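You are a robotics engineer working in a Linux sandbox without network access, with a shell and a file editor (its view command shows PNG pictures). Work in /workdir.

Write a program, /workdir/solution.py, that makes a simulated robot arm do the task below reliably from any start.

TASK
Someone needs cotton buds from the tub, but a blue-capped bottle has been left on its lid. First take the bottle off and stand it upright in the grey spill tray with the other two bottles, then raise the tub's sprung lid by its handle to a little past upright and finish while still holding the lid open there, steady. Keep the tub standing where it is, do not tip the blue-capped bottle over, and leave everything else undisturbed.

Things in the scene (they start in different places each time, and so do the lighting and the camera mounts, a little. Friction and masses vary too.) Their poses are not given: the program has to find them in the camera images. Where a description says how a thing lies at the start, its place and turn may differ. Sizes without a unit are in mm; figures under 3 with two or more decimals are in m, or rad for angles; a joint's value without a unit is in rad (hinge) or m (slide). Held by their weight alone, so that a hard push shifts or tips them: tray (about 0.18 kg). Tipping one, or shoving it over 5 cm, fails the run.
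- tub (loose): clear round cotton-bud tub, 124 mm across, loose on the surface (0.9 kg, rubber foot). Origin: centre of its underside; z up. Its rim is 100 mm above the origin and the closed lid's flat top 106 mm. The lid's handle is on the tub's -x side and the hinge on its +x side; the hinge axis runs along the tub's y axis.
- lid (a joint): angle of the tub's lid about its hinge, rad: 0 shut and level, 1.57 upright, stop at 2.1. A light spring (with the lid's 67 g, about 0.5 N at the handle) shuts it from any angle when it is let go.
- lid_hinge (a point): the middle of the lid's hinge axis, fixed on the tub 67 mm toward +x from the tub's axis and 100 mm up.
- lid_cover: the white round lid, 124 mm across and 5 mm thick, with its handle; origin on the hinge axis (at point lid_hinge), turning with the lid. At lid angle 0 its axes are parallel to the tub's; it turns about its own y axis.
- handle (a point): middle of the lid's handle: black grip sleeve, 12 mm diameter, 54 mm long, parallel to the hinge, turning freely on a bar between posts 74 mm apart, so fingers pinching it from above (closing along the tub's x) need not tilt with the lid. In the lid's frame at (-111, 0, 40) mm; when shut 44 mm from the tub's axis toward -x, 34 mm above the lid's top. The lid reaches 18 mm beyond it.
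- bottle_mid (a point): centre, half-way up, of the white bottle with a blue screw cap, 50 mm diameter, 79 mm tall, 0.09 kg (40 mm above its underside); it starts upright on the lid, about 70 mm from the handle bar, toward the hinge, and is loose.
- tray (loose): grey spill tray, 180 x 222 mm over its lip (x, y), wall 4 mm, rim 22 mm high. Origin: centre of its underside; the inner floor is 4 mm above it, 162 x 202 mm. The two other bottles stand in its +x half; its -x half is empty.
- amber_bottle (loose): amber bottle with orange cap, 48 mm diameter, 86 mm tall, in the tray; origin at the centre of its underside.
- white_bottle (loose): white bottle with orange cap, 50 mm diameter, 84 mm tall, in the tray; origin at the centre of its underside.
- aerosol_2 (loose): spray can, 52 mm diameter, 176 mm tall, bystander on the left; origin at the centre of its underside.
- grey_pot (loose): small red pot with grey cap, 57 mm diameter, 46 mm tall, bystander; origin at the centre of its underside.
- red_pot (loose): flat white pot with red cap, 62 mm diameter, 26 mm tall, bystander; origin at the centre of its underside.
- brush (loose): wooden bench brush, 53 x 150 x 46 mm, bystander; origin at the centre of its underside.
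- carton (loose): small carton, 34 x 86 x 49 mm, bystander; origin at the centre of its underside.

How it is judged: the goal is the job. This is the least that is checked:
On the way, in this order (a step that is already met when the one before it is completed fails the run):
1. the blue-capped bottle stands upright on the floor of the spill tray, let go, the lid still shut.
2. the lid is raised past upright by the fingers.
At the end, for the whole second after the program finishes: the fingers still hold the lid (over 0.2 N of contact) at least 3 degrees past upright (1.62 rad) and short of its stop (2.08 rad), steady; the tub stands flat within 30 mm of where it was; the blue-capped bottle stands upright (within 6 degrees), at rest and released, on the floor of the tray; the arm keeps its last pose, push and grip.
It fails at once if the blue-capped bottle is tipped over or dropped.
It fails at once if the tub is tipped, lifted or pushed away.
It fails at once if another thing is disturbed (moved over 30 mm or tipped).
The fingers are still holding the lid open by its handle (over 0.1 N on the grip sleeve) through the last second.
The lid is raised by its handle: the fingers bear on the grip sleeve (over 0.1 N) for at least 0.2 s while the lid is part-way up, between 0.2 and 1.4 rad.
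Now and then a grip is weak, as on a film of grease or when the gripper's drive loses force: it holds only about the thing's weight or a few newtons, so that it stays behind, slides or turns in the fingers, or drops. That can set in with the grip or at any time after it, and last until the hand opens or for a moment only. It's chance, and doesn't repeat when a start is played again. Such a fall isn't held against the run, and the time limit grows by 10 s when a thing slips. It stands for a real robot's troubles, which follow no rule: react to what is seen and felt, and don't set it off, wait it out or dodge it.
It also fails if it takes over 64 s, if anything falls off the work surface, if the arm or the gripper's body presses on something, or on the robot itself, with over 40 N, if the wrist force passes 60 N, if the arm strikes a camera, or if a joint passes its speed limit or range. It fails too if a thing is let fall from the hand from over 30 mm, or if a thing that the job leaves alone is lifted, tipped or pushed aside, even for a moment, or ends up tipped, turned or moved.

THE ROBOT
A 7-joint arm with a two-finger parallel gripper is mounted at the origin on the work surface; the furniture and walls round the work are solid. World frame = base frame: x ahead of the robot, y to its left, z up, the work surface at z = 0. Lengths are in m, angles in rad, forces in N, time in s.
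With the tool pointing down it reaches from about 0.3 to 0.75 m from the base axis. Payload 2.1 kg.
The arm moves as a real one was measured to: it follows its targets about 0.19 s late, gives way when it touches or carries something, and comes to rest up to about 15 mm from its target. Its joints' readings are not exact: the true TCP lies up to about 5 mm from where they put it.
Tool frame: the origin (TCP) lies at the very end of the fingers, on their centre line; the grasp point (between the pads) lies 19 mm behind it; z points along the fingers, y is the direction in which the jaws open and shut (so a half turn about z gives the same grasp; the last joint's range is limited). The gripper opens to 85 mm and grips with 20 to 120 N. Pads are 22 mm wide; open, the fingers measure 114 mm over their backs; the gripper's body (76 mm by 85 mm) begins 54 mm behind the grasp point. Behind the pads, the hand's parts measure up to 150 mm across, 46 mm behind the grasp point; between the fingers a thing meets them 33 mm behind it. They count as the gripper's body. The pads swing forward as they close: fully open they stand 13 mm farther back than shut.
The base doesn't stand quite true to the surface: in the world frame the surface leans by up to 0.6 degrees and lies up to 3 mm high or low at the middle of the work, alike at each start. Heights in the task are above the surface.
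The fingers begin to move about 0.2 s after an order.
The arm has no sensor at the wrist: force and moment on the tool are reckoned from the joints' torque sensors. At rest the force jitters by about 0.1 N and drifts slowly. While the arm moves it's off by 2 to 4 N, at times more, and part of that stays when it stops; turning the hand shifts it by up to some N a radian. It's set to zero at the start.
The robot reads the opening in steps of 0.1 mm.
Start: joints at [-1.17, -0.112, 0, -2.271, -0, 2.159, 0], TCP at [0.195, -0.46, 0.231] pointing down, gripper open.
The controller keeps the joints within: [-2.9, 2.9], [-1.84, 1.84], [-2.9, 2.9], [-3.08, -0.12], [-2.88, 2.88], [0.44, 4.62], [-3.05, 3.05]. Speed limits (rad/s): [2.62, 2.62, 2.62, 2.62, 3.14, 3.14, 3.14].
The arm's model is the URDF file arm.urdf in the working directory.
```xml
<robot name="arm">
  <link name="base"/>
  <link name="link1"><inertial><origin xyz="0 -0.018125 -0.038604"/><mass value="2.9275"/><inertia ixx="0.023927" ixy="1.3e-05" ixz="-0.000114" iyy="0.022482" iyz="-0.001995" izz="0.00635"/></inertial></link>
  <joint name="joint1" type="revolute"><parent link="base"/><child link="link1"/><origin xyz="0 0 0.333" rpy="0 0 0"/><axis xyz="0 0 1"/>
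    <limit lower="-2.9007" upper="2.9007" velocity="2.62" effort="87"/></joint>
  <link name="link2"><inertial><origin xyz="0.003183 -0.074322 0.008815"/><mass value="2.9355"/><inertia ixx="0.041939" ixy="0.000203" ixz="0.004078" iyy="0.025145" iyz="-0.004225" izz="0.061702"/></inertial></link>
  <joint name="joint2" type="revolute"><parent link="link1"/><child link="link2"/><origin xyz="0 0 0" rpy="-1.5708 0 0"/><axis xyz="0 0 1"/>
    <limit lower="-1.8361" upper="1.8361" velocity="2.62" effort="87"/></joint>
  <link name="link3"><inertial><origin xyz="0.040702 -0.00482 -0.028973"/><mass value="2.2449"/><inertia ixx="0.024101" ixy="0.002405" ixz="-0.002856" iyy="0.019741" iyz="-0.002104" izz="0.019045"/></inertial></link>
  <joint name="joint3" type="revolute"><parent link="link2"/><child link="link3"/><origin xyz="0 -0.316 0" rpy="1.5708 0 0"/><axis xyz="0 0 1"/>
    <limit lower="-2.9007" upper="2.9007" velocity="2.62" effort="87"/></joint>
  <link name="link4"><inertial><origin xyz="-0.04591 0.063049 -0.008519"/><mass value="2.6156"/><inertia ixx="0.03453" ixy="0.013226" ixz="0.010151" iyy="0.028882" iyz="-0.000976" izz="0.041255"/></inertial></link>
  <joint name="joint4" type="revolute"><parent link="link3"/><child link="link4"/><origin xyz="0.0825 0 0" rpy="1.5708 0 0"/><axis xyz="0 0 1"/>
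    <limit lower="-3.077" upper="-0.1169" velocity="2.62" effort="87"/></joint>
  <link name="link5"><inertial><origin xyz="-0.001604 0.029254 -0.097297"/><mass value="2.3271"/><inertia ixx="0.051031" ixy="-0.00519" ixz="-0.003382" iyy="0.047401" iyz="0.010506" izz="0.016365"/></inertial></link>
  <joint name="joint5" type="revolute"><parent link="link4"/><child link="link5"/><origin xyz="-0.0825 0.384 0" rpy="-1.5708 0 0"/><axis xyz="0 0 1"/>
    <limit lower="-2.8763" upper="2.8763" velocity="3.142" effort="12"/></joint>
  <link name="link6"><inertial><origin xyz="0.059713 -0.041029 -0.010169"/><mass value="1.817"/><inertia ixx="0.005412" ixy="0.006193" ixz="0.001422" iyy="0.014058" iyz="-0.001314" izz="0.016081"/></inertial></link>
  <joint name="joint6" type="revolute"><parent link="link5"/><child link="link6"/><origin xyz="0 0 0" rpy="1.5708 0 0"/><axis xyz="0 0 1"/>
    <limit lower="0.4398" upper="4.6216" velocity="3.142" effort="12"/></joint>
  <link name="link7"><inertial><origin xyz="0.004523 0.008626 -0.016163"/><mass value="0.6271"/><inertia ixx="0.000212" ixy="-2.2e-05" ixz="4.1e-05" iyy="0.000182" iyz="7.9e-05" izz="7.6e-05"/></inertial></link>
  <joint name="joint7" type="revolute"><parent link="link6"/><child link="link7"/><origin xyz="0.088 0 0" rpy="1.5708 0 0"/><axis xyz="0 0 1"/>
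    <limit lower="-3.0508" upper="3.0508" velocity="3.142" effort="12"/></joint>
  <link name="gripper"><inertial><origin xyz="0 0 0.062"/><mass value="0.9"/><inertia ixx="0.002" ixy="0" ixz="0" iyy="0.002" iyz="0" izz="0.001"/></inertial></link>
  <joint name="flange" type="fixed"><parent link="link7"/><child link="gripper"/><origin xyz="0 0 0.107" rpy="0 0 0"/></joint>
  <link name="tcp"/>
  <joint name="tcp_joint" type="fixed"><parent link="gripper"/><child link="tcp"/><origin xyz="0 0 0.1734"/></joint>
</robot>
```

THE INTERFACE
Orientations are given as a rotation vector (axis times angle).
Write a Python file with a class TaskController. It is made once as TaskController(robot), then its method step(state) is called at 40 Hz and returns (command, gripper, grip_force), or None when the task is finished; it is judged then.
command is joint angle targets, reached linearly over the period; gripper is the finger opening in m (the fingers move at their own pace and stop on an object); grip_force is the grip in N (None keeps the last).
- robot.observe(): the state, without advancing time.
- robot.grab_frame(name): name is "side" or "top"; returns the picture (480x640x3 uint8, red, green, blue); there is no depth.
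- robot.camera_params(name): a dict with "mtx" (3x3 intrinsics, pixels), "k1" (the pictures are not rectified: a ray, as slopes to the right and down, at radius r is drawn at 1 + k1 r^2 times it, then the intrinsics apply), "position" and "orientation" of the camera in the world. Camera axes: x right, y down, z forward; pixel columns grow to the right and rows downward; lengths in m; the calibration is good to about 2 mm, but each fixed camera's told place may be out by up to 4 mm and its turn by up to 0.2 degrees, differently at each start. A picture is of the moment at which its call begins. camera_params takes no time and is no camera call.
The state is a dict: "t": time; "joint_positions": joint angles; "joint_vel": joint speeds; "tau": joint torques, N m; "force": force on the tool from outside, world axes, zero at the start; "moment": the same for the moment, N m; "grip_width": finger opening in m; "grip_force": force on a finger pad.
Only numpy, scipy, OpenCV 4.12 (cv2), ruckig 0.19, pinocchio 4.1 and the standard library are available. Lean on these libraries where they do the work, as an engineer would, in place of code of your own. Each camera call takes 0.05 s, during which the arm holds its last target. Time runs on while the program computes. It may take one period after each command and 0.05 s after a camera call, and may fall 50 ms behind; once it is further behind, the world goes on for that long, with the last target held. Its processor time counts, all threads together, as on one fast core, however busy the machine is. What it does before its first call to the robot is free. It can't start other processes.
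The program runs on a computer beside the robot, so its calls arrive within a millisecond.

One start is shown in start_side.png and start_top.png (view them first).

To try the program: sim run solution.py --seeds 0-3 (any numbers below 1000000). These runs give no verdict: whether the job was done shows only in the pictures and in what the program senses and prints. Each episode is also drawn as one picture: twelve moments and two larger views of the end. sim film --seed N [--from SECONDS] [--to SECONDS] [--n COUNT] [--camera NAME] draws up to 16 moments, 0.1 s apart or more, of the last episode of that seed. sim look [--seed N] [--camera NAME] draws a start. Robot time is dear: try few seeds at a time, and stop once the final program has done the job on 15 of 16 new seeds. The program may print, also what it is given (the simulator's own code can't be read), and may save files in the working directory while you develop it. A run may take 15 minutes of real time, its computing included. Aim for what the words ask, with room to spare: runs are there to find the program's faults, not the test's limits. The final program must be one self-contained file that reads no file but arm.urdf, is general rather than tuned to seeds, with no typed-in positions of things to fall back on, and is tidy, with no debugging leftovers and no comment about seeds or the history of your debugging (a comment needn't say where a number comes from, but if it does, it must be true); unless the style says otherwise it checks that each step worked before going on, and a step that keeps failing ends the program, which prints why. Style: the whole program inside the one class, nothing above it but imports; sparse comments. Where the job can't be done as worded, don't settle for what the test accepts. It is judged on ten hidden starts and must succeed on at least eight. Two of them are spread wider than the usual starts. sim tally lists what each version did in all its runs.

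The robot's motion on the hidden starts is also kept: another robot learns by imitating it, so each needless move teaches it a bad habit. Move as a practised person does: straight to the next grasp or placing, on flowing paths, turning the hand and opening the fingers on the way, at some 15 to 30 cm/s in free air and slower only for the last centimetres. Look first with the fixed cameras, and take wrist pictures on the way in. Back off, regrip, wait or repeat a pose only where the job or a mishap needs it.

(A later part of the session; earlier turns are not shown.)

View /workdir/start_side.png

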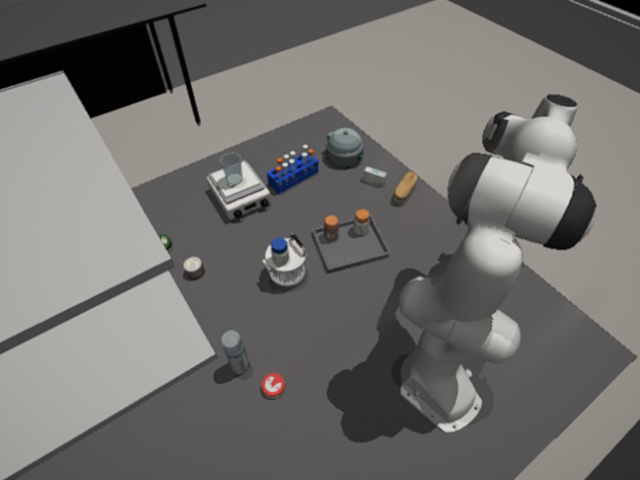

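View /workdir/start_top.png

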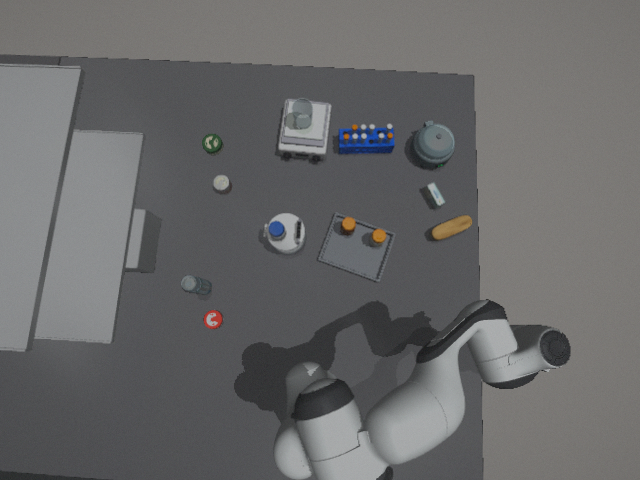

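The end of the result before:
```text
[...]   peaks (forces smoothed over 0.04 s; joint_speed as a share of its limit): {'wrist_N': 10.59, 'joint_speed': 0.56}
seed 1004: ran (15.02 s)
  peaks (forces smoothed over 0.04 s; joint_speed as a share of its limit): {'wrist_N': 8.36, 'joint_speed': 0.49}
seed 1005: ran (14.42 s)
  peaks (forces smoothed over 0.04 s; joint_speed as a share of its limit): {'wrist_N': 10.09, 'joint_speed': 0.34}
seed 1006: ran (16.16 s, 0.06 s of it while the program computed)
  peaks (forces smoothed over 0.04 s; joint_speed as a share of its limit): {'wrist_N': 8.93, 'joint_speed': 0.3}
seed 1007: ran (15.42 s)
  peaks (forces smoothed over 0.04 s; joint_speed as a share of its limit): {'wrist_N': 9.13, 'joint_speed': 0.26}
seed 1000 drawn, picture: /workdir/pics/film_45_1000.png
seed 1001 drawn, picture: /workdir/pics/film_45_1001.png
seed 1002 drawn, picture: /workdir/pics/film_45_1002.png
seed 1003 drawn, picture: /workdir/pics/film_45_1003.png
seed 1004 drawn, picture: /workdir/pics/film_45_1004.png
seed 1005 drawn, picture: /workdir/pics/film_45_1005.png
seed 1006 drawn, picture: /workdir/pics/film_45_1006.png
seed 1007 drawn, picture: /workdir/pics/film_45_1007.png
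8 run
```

```bash
cd /workdir; cat > dev/mont.py <<'E'
import sys,glob,cv2,numpy as np
rows=[]
for s in sys.argv[1:]:
    im=cv2.imread(sorted(glob.glob('pics/film_*_%s.png'%s))[-1])
    first=cv2.resize(im[40:165,60:215],(372,300),interpolation=cv2.INTER_CUBIC)
    r=np.hstack([im[755:1055,150:480],first,im[755:1005,720:1030].repeat(1,0)[np.linspace(0,249,300).astype(int)][:,np.linspace(0,309,372).astype(int)]])
    cv2.putText(r,s,(5,20),0,.7,(0,255,255),2);rows.append(r)
cv2.imwrite('dev/z.png',np.vstack([np.hstack(rows[i:i+2]) for i in range(0,len(rows),2)]))
E
python3 dev/mont.py $(seq 1000 1007)
```

View /workdir/dev/z.png

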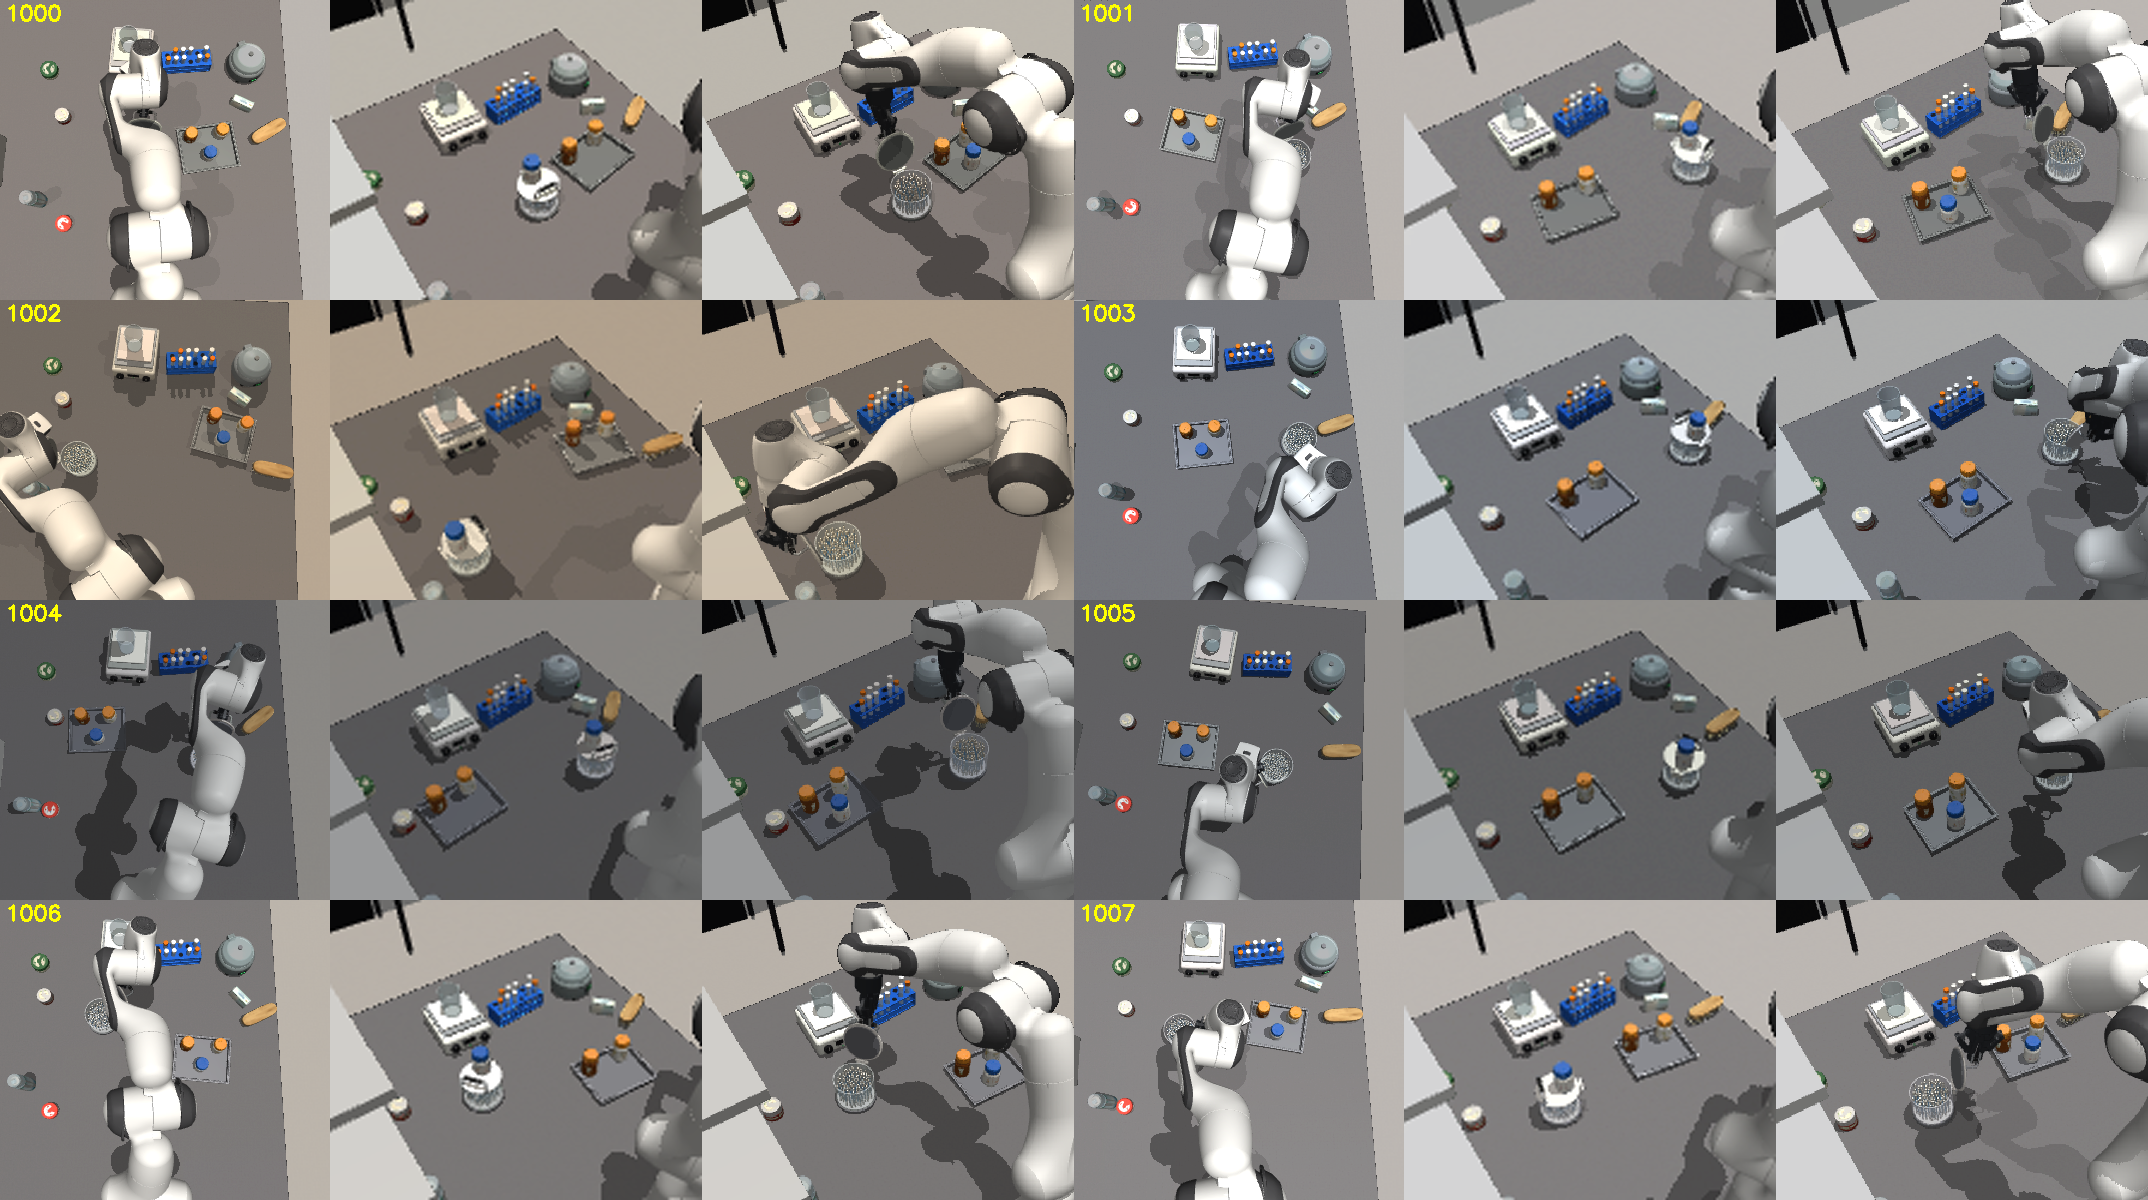

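View /workdir/pics/film_45_1002.png

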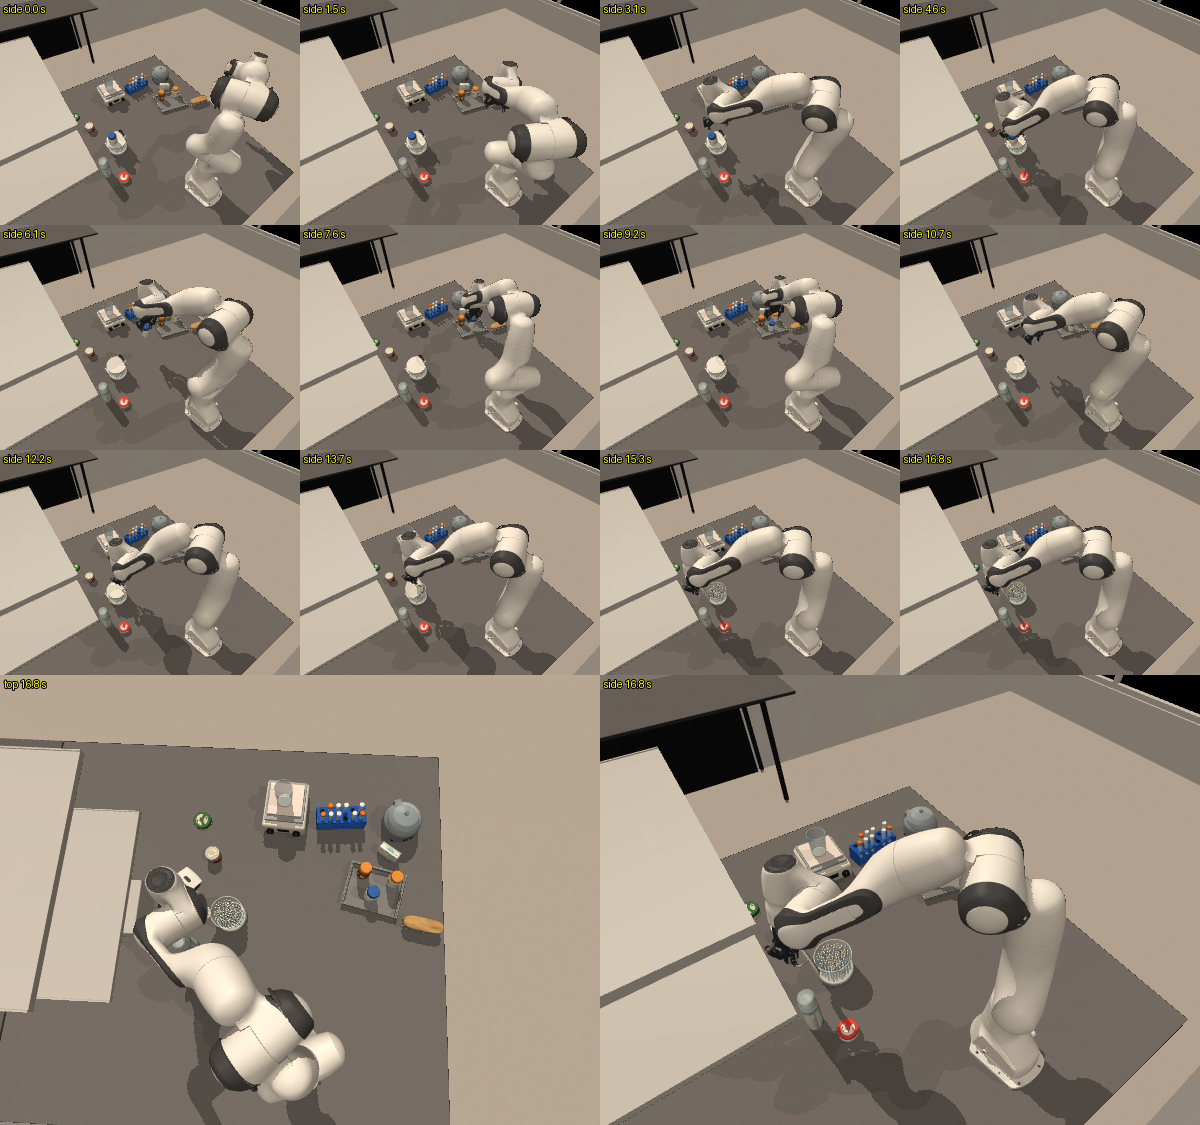

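```bash
cd /workdir; sim run solution.py --seeds 1008-1015 | grep -v drawn; python3 dev/mont.py $(seq 1008 1015)
```

View /workdir/dev/z.png

```text
seed 1008: ran (14.36 s, 0.06 s of it while the program computed)
  peaks (forces smoothed over 0.04 s; joint_speed as a share of its limit): {'wrist_N': 9.25, 'joint_speed': 0.27}
seed 1009: ran (14.47 s)
  peaks (forces smoothed over 0.04 s; joint_speed as a share of its limit): {'wrist_N': 6.28, 'joint_speed': 0.55}
seed 1010: ran (16.55 s)
  peaks (forces smoothed over 0.04 s; joint_speed as a share of its limit): {'wrist_N': 9.41, 'joint_speed': 0.35}
seed 1011: ran (15.25 s)
  peaks (forces smoothed over 0.04 s; joint_speed as a share of its limit): {'wrist_N': 10.06, 'joint_speed': 0.27}
seed 1012: ran (13.97 s)
  peaks (forces smoothed over 0.04 s; joint_speed as a share of its limit): {'wrist_N': 7.7, 'joint_speed': 0.43}
seed 1013: ran (15.12 s)
  peaks (forces smoothed over 0.04 s; joint_speed as a share of its limit): {'wrist_N': 8.75, 'joint_speed': 0.22}
seed 1014: ran (15.47 s)
  peaks (forces smoothed over 0.04 s; joint_speed as a share of its limit): {'wrist_N': 15.15, 'joint_speed': 0.31}
seed 1015: ran (15.28 s, 0.06 s of it while the program computed)
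  peaks (forces smoothed over 0.04 s; joint_speed as a share of its limit): {'wrist_N': 12.13, 'joint_speed': 0.33}
8 run
```

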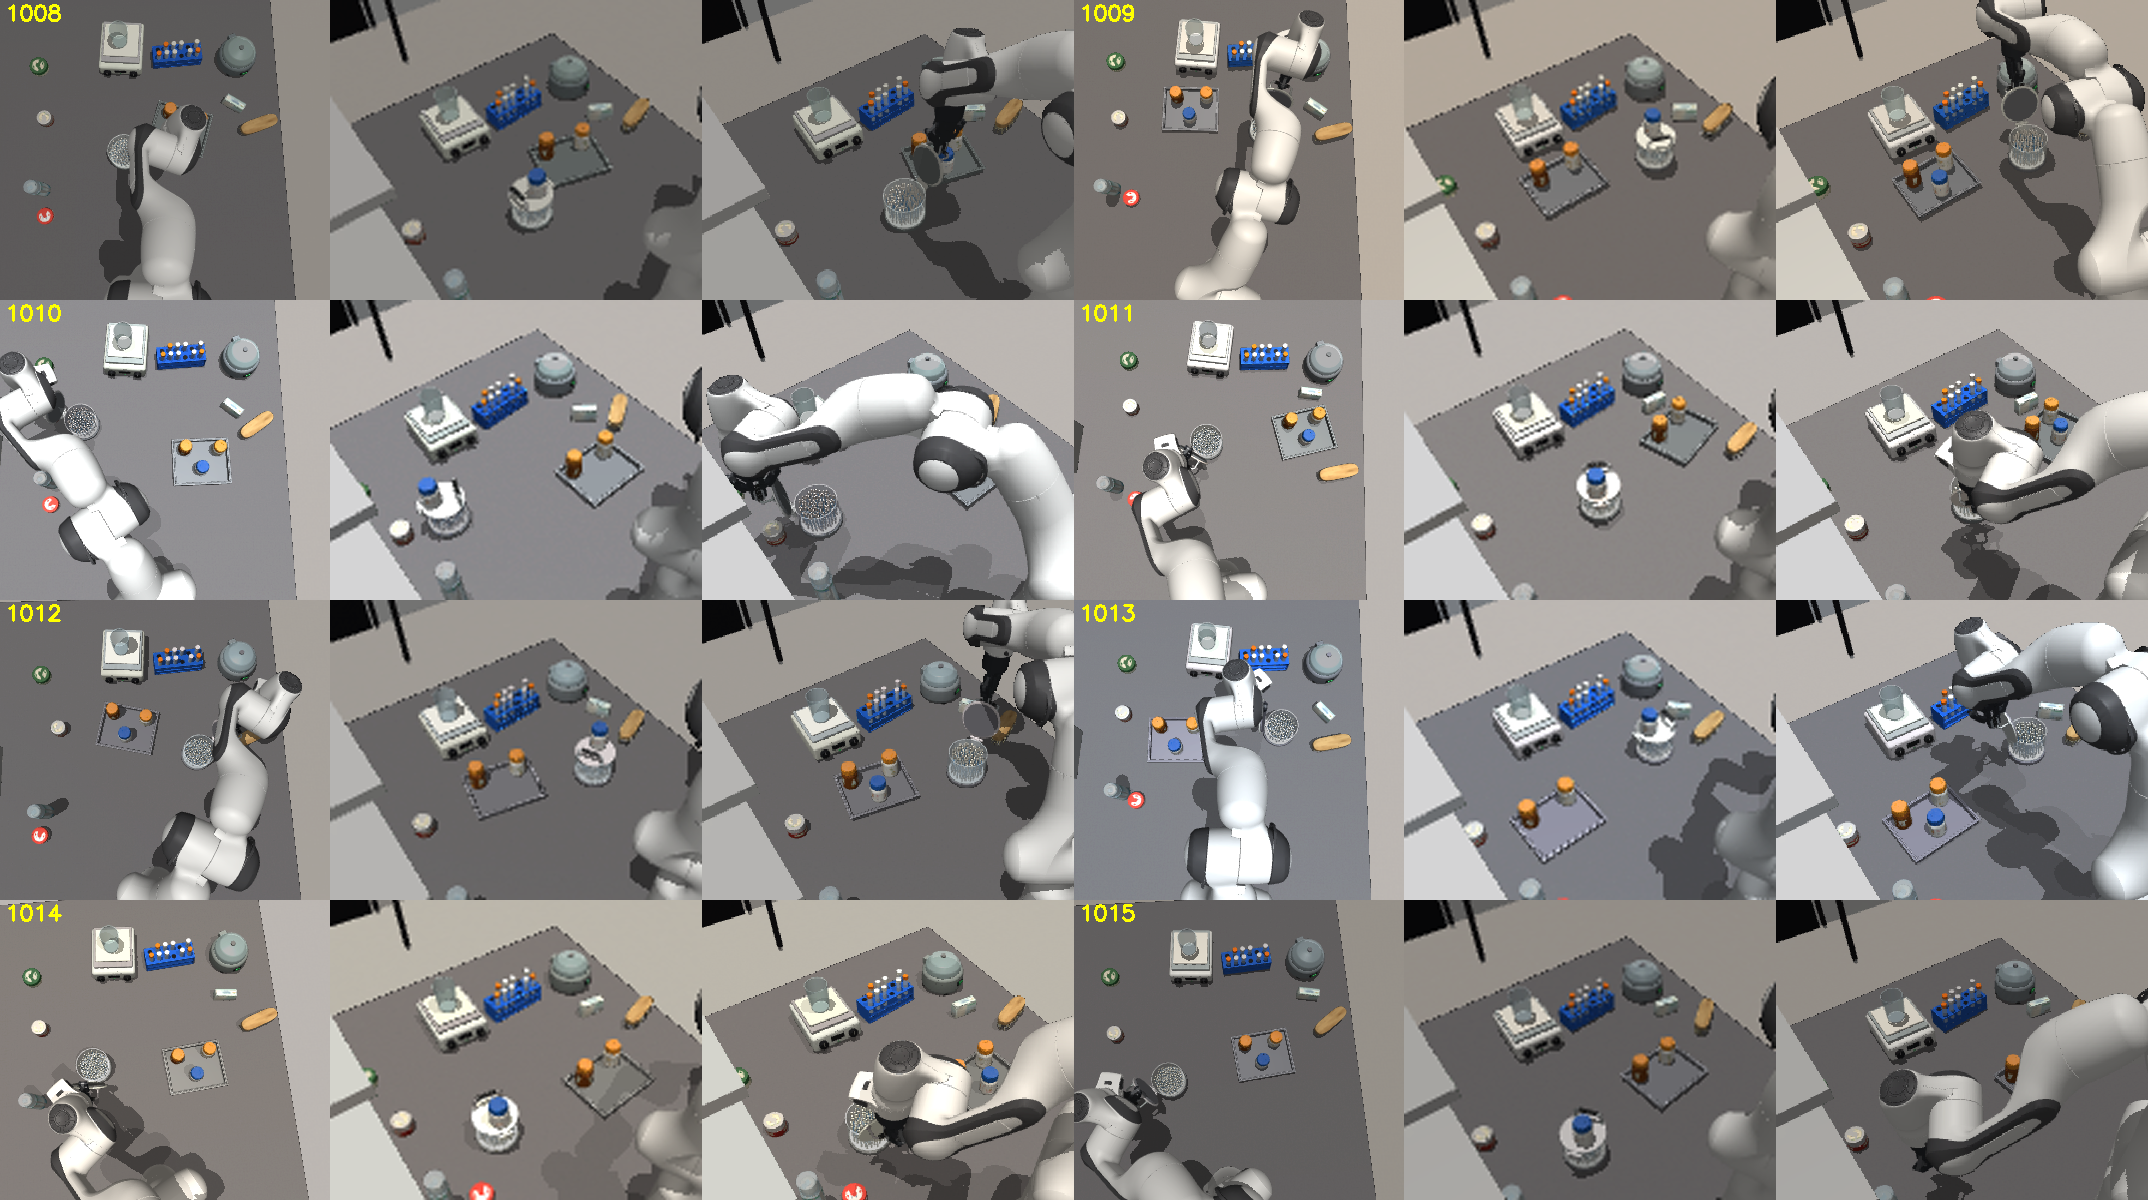

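```bash
cd /workdir; python3 -c "
import cv2,glob,numpy as np
o=[]
for s in (1015,1010,1008):
  im=cv2.imread(glob.glob('pics/film_*_%d.png'%s)[-1]);o.append(im[450:] if s!=1010 else im[675:])
cv2.imwrite('dev/z.png',np.vstack(o))"; sim tally solution.py; grep -n 'print\|#' solution.py
```

View /workdir/dev/z.png

```text
version 1, dev/capture.py: 12 runs, on seeds 0-11; peak wrist force 0 N, highest fall 0 mm, largest shift of a thing to be left alone 0 mm
version 2, dev/logged.py: 1 runs, on seeds 2; peak wrist force 6 N, highest fall 0 mm, largest shift of a thing to be left alone 0 mm
version 3, dev/logged.py: 4 runs, on seeds 0-1,3,5; peak wrist force 10 N, highest fall 0 mm, largest shift of a thing to be left alone 10 mm
version 4, dev/logged.py: 4 runs, on seeds 0,4,8-9; peak wrist force 10 N, highest fall 0 mm, largest shift of a thing to be left alone 1 mm
version 5, dev/faulty.py: 4 runs, on seeds 0,4,8-9; peak wrist force 10 N, highest fall 141 mm, largest shift of a thing to be left alone 1 mm
version 6, dev/logged.py: 8 runs, on seeds 20-27; peak wrist force 14 N, highest fall 0 mm, largest shift of a thing to be left alone 2 mm
version 7, dev/faulty.py: 4 runs, on seeds 0,4,8-9; peak wrist force 14 N, highest fall 159 mm, largest shift of a thing to be left alone 102 mm
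version 8, solution.py as it stands: 16 runs, on seeds 1000-1015; peak wrist force 15 N, highest fall 0 mm, largest shift of a thing to be left alone 2 mm
19:    SLEEVE = np.array([-0.044, 0.0, 0.140])  # tub frame, lid shut
24:    CAP_MID = 0.071  # above the bottle's underside
27:    TRAY_SPOT = np.array([-0.034, 0.0, TRAY_FLOOR])  # tray frame, in its empty half
31:    BOTTLE_DEPTH = 0.041  # TCP below the bottle's top
32:    SLEEVE_DEPTH = 0.013  # TCP below the sleeve's axis
33:    SHALLOW = 0.014  # TCP beyond a fallen bottle's axis
37:    # Final lid angle and lean of the hand; lean gives room between the lid's edge and the fingers.
40:    WRIST_MAX_Y = 0.38  # keeps the wrist clear of the furniture on the left
42:    # The arm's response, matched to logged motion: a joint and a flange impedance, friction and sag.
68:        self.bottle = None  # centre of its underside; if it has fallen, the ground under its cap's top
70:        self.fallen = None  # heading of the bottle's cap while it lies on its side
80:            print(f"Stopped: {failure}.")
83:    # ---- the job ----
101:                print("The bottle is not firmly in the hand; taking it again.")
119:            print("The handle is not held; taking it again.")
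131:    # ---- the bottle ----
137:            # After a fall, keep the hand's narrow side toward the nearest thing.
249:    # ---- the lid ----
292:            # A slightly tightening arc errs toward pressing the tub down, not lifting it.
318:    # ---- the fingers ----
334:    # ---- motion ----
345:        share = np.diag([1, 1, 0.1, 1, 1, 1, 1])  # little use of joint 3 keeps the elbow upright
433:    # ---- vision ----
564:        # Later masks catch a cap that is washed out or that touches something of a like colour.
```

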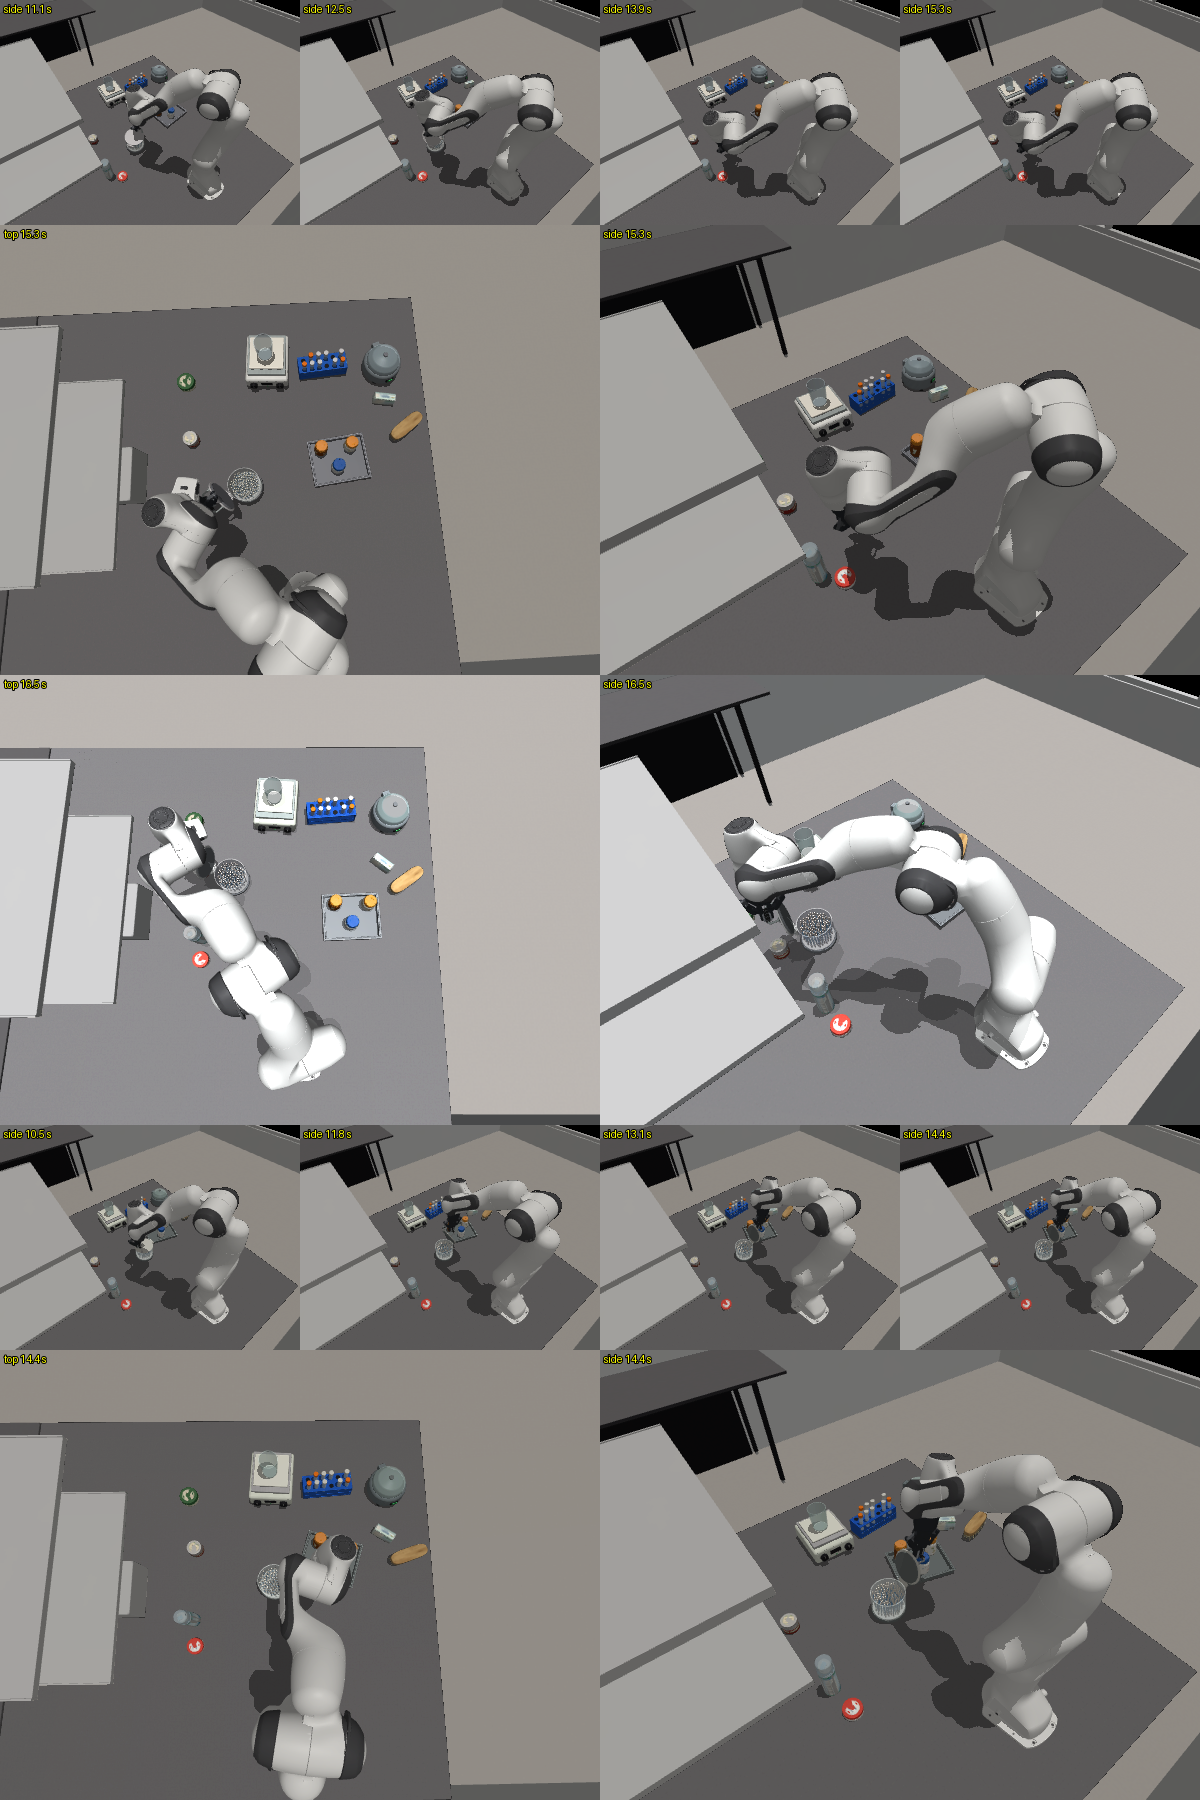

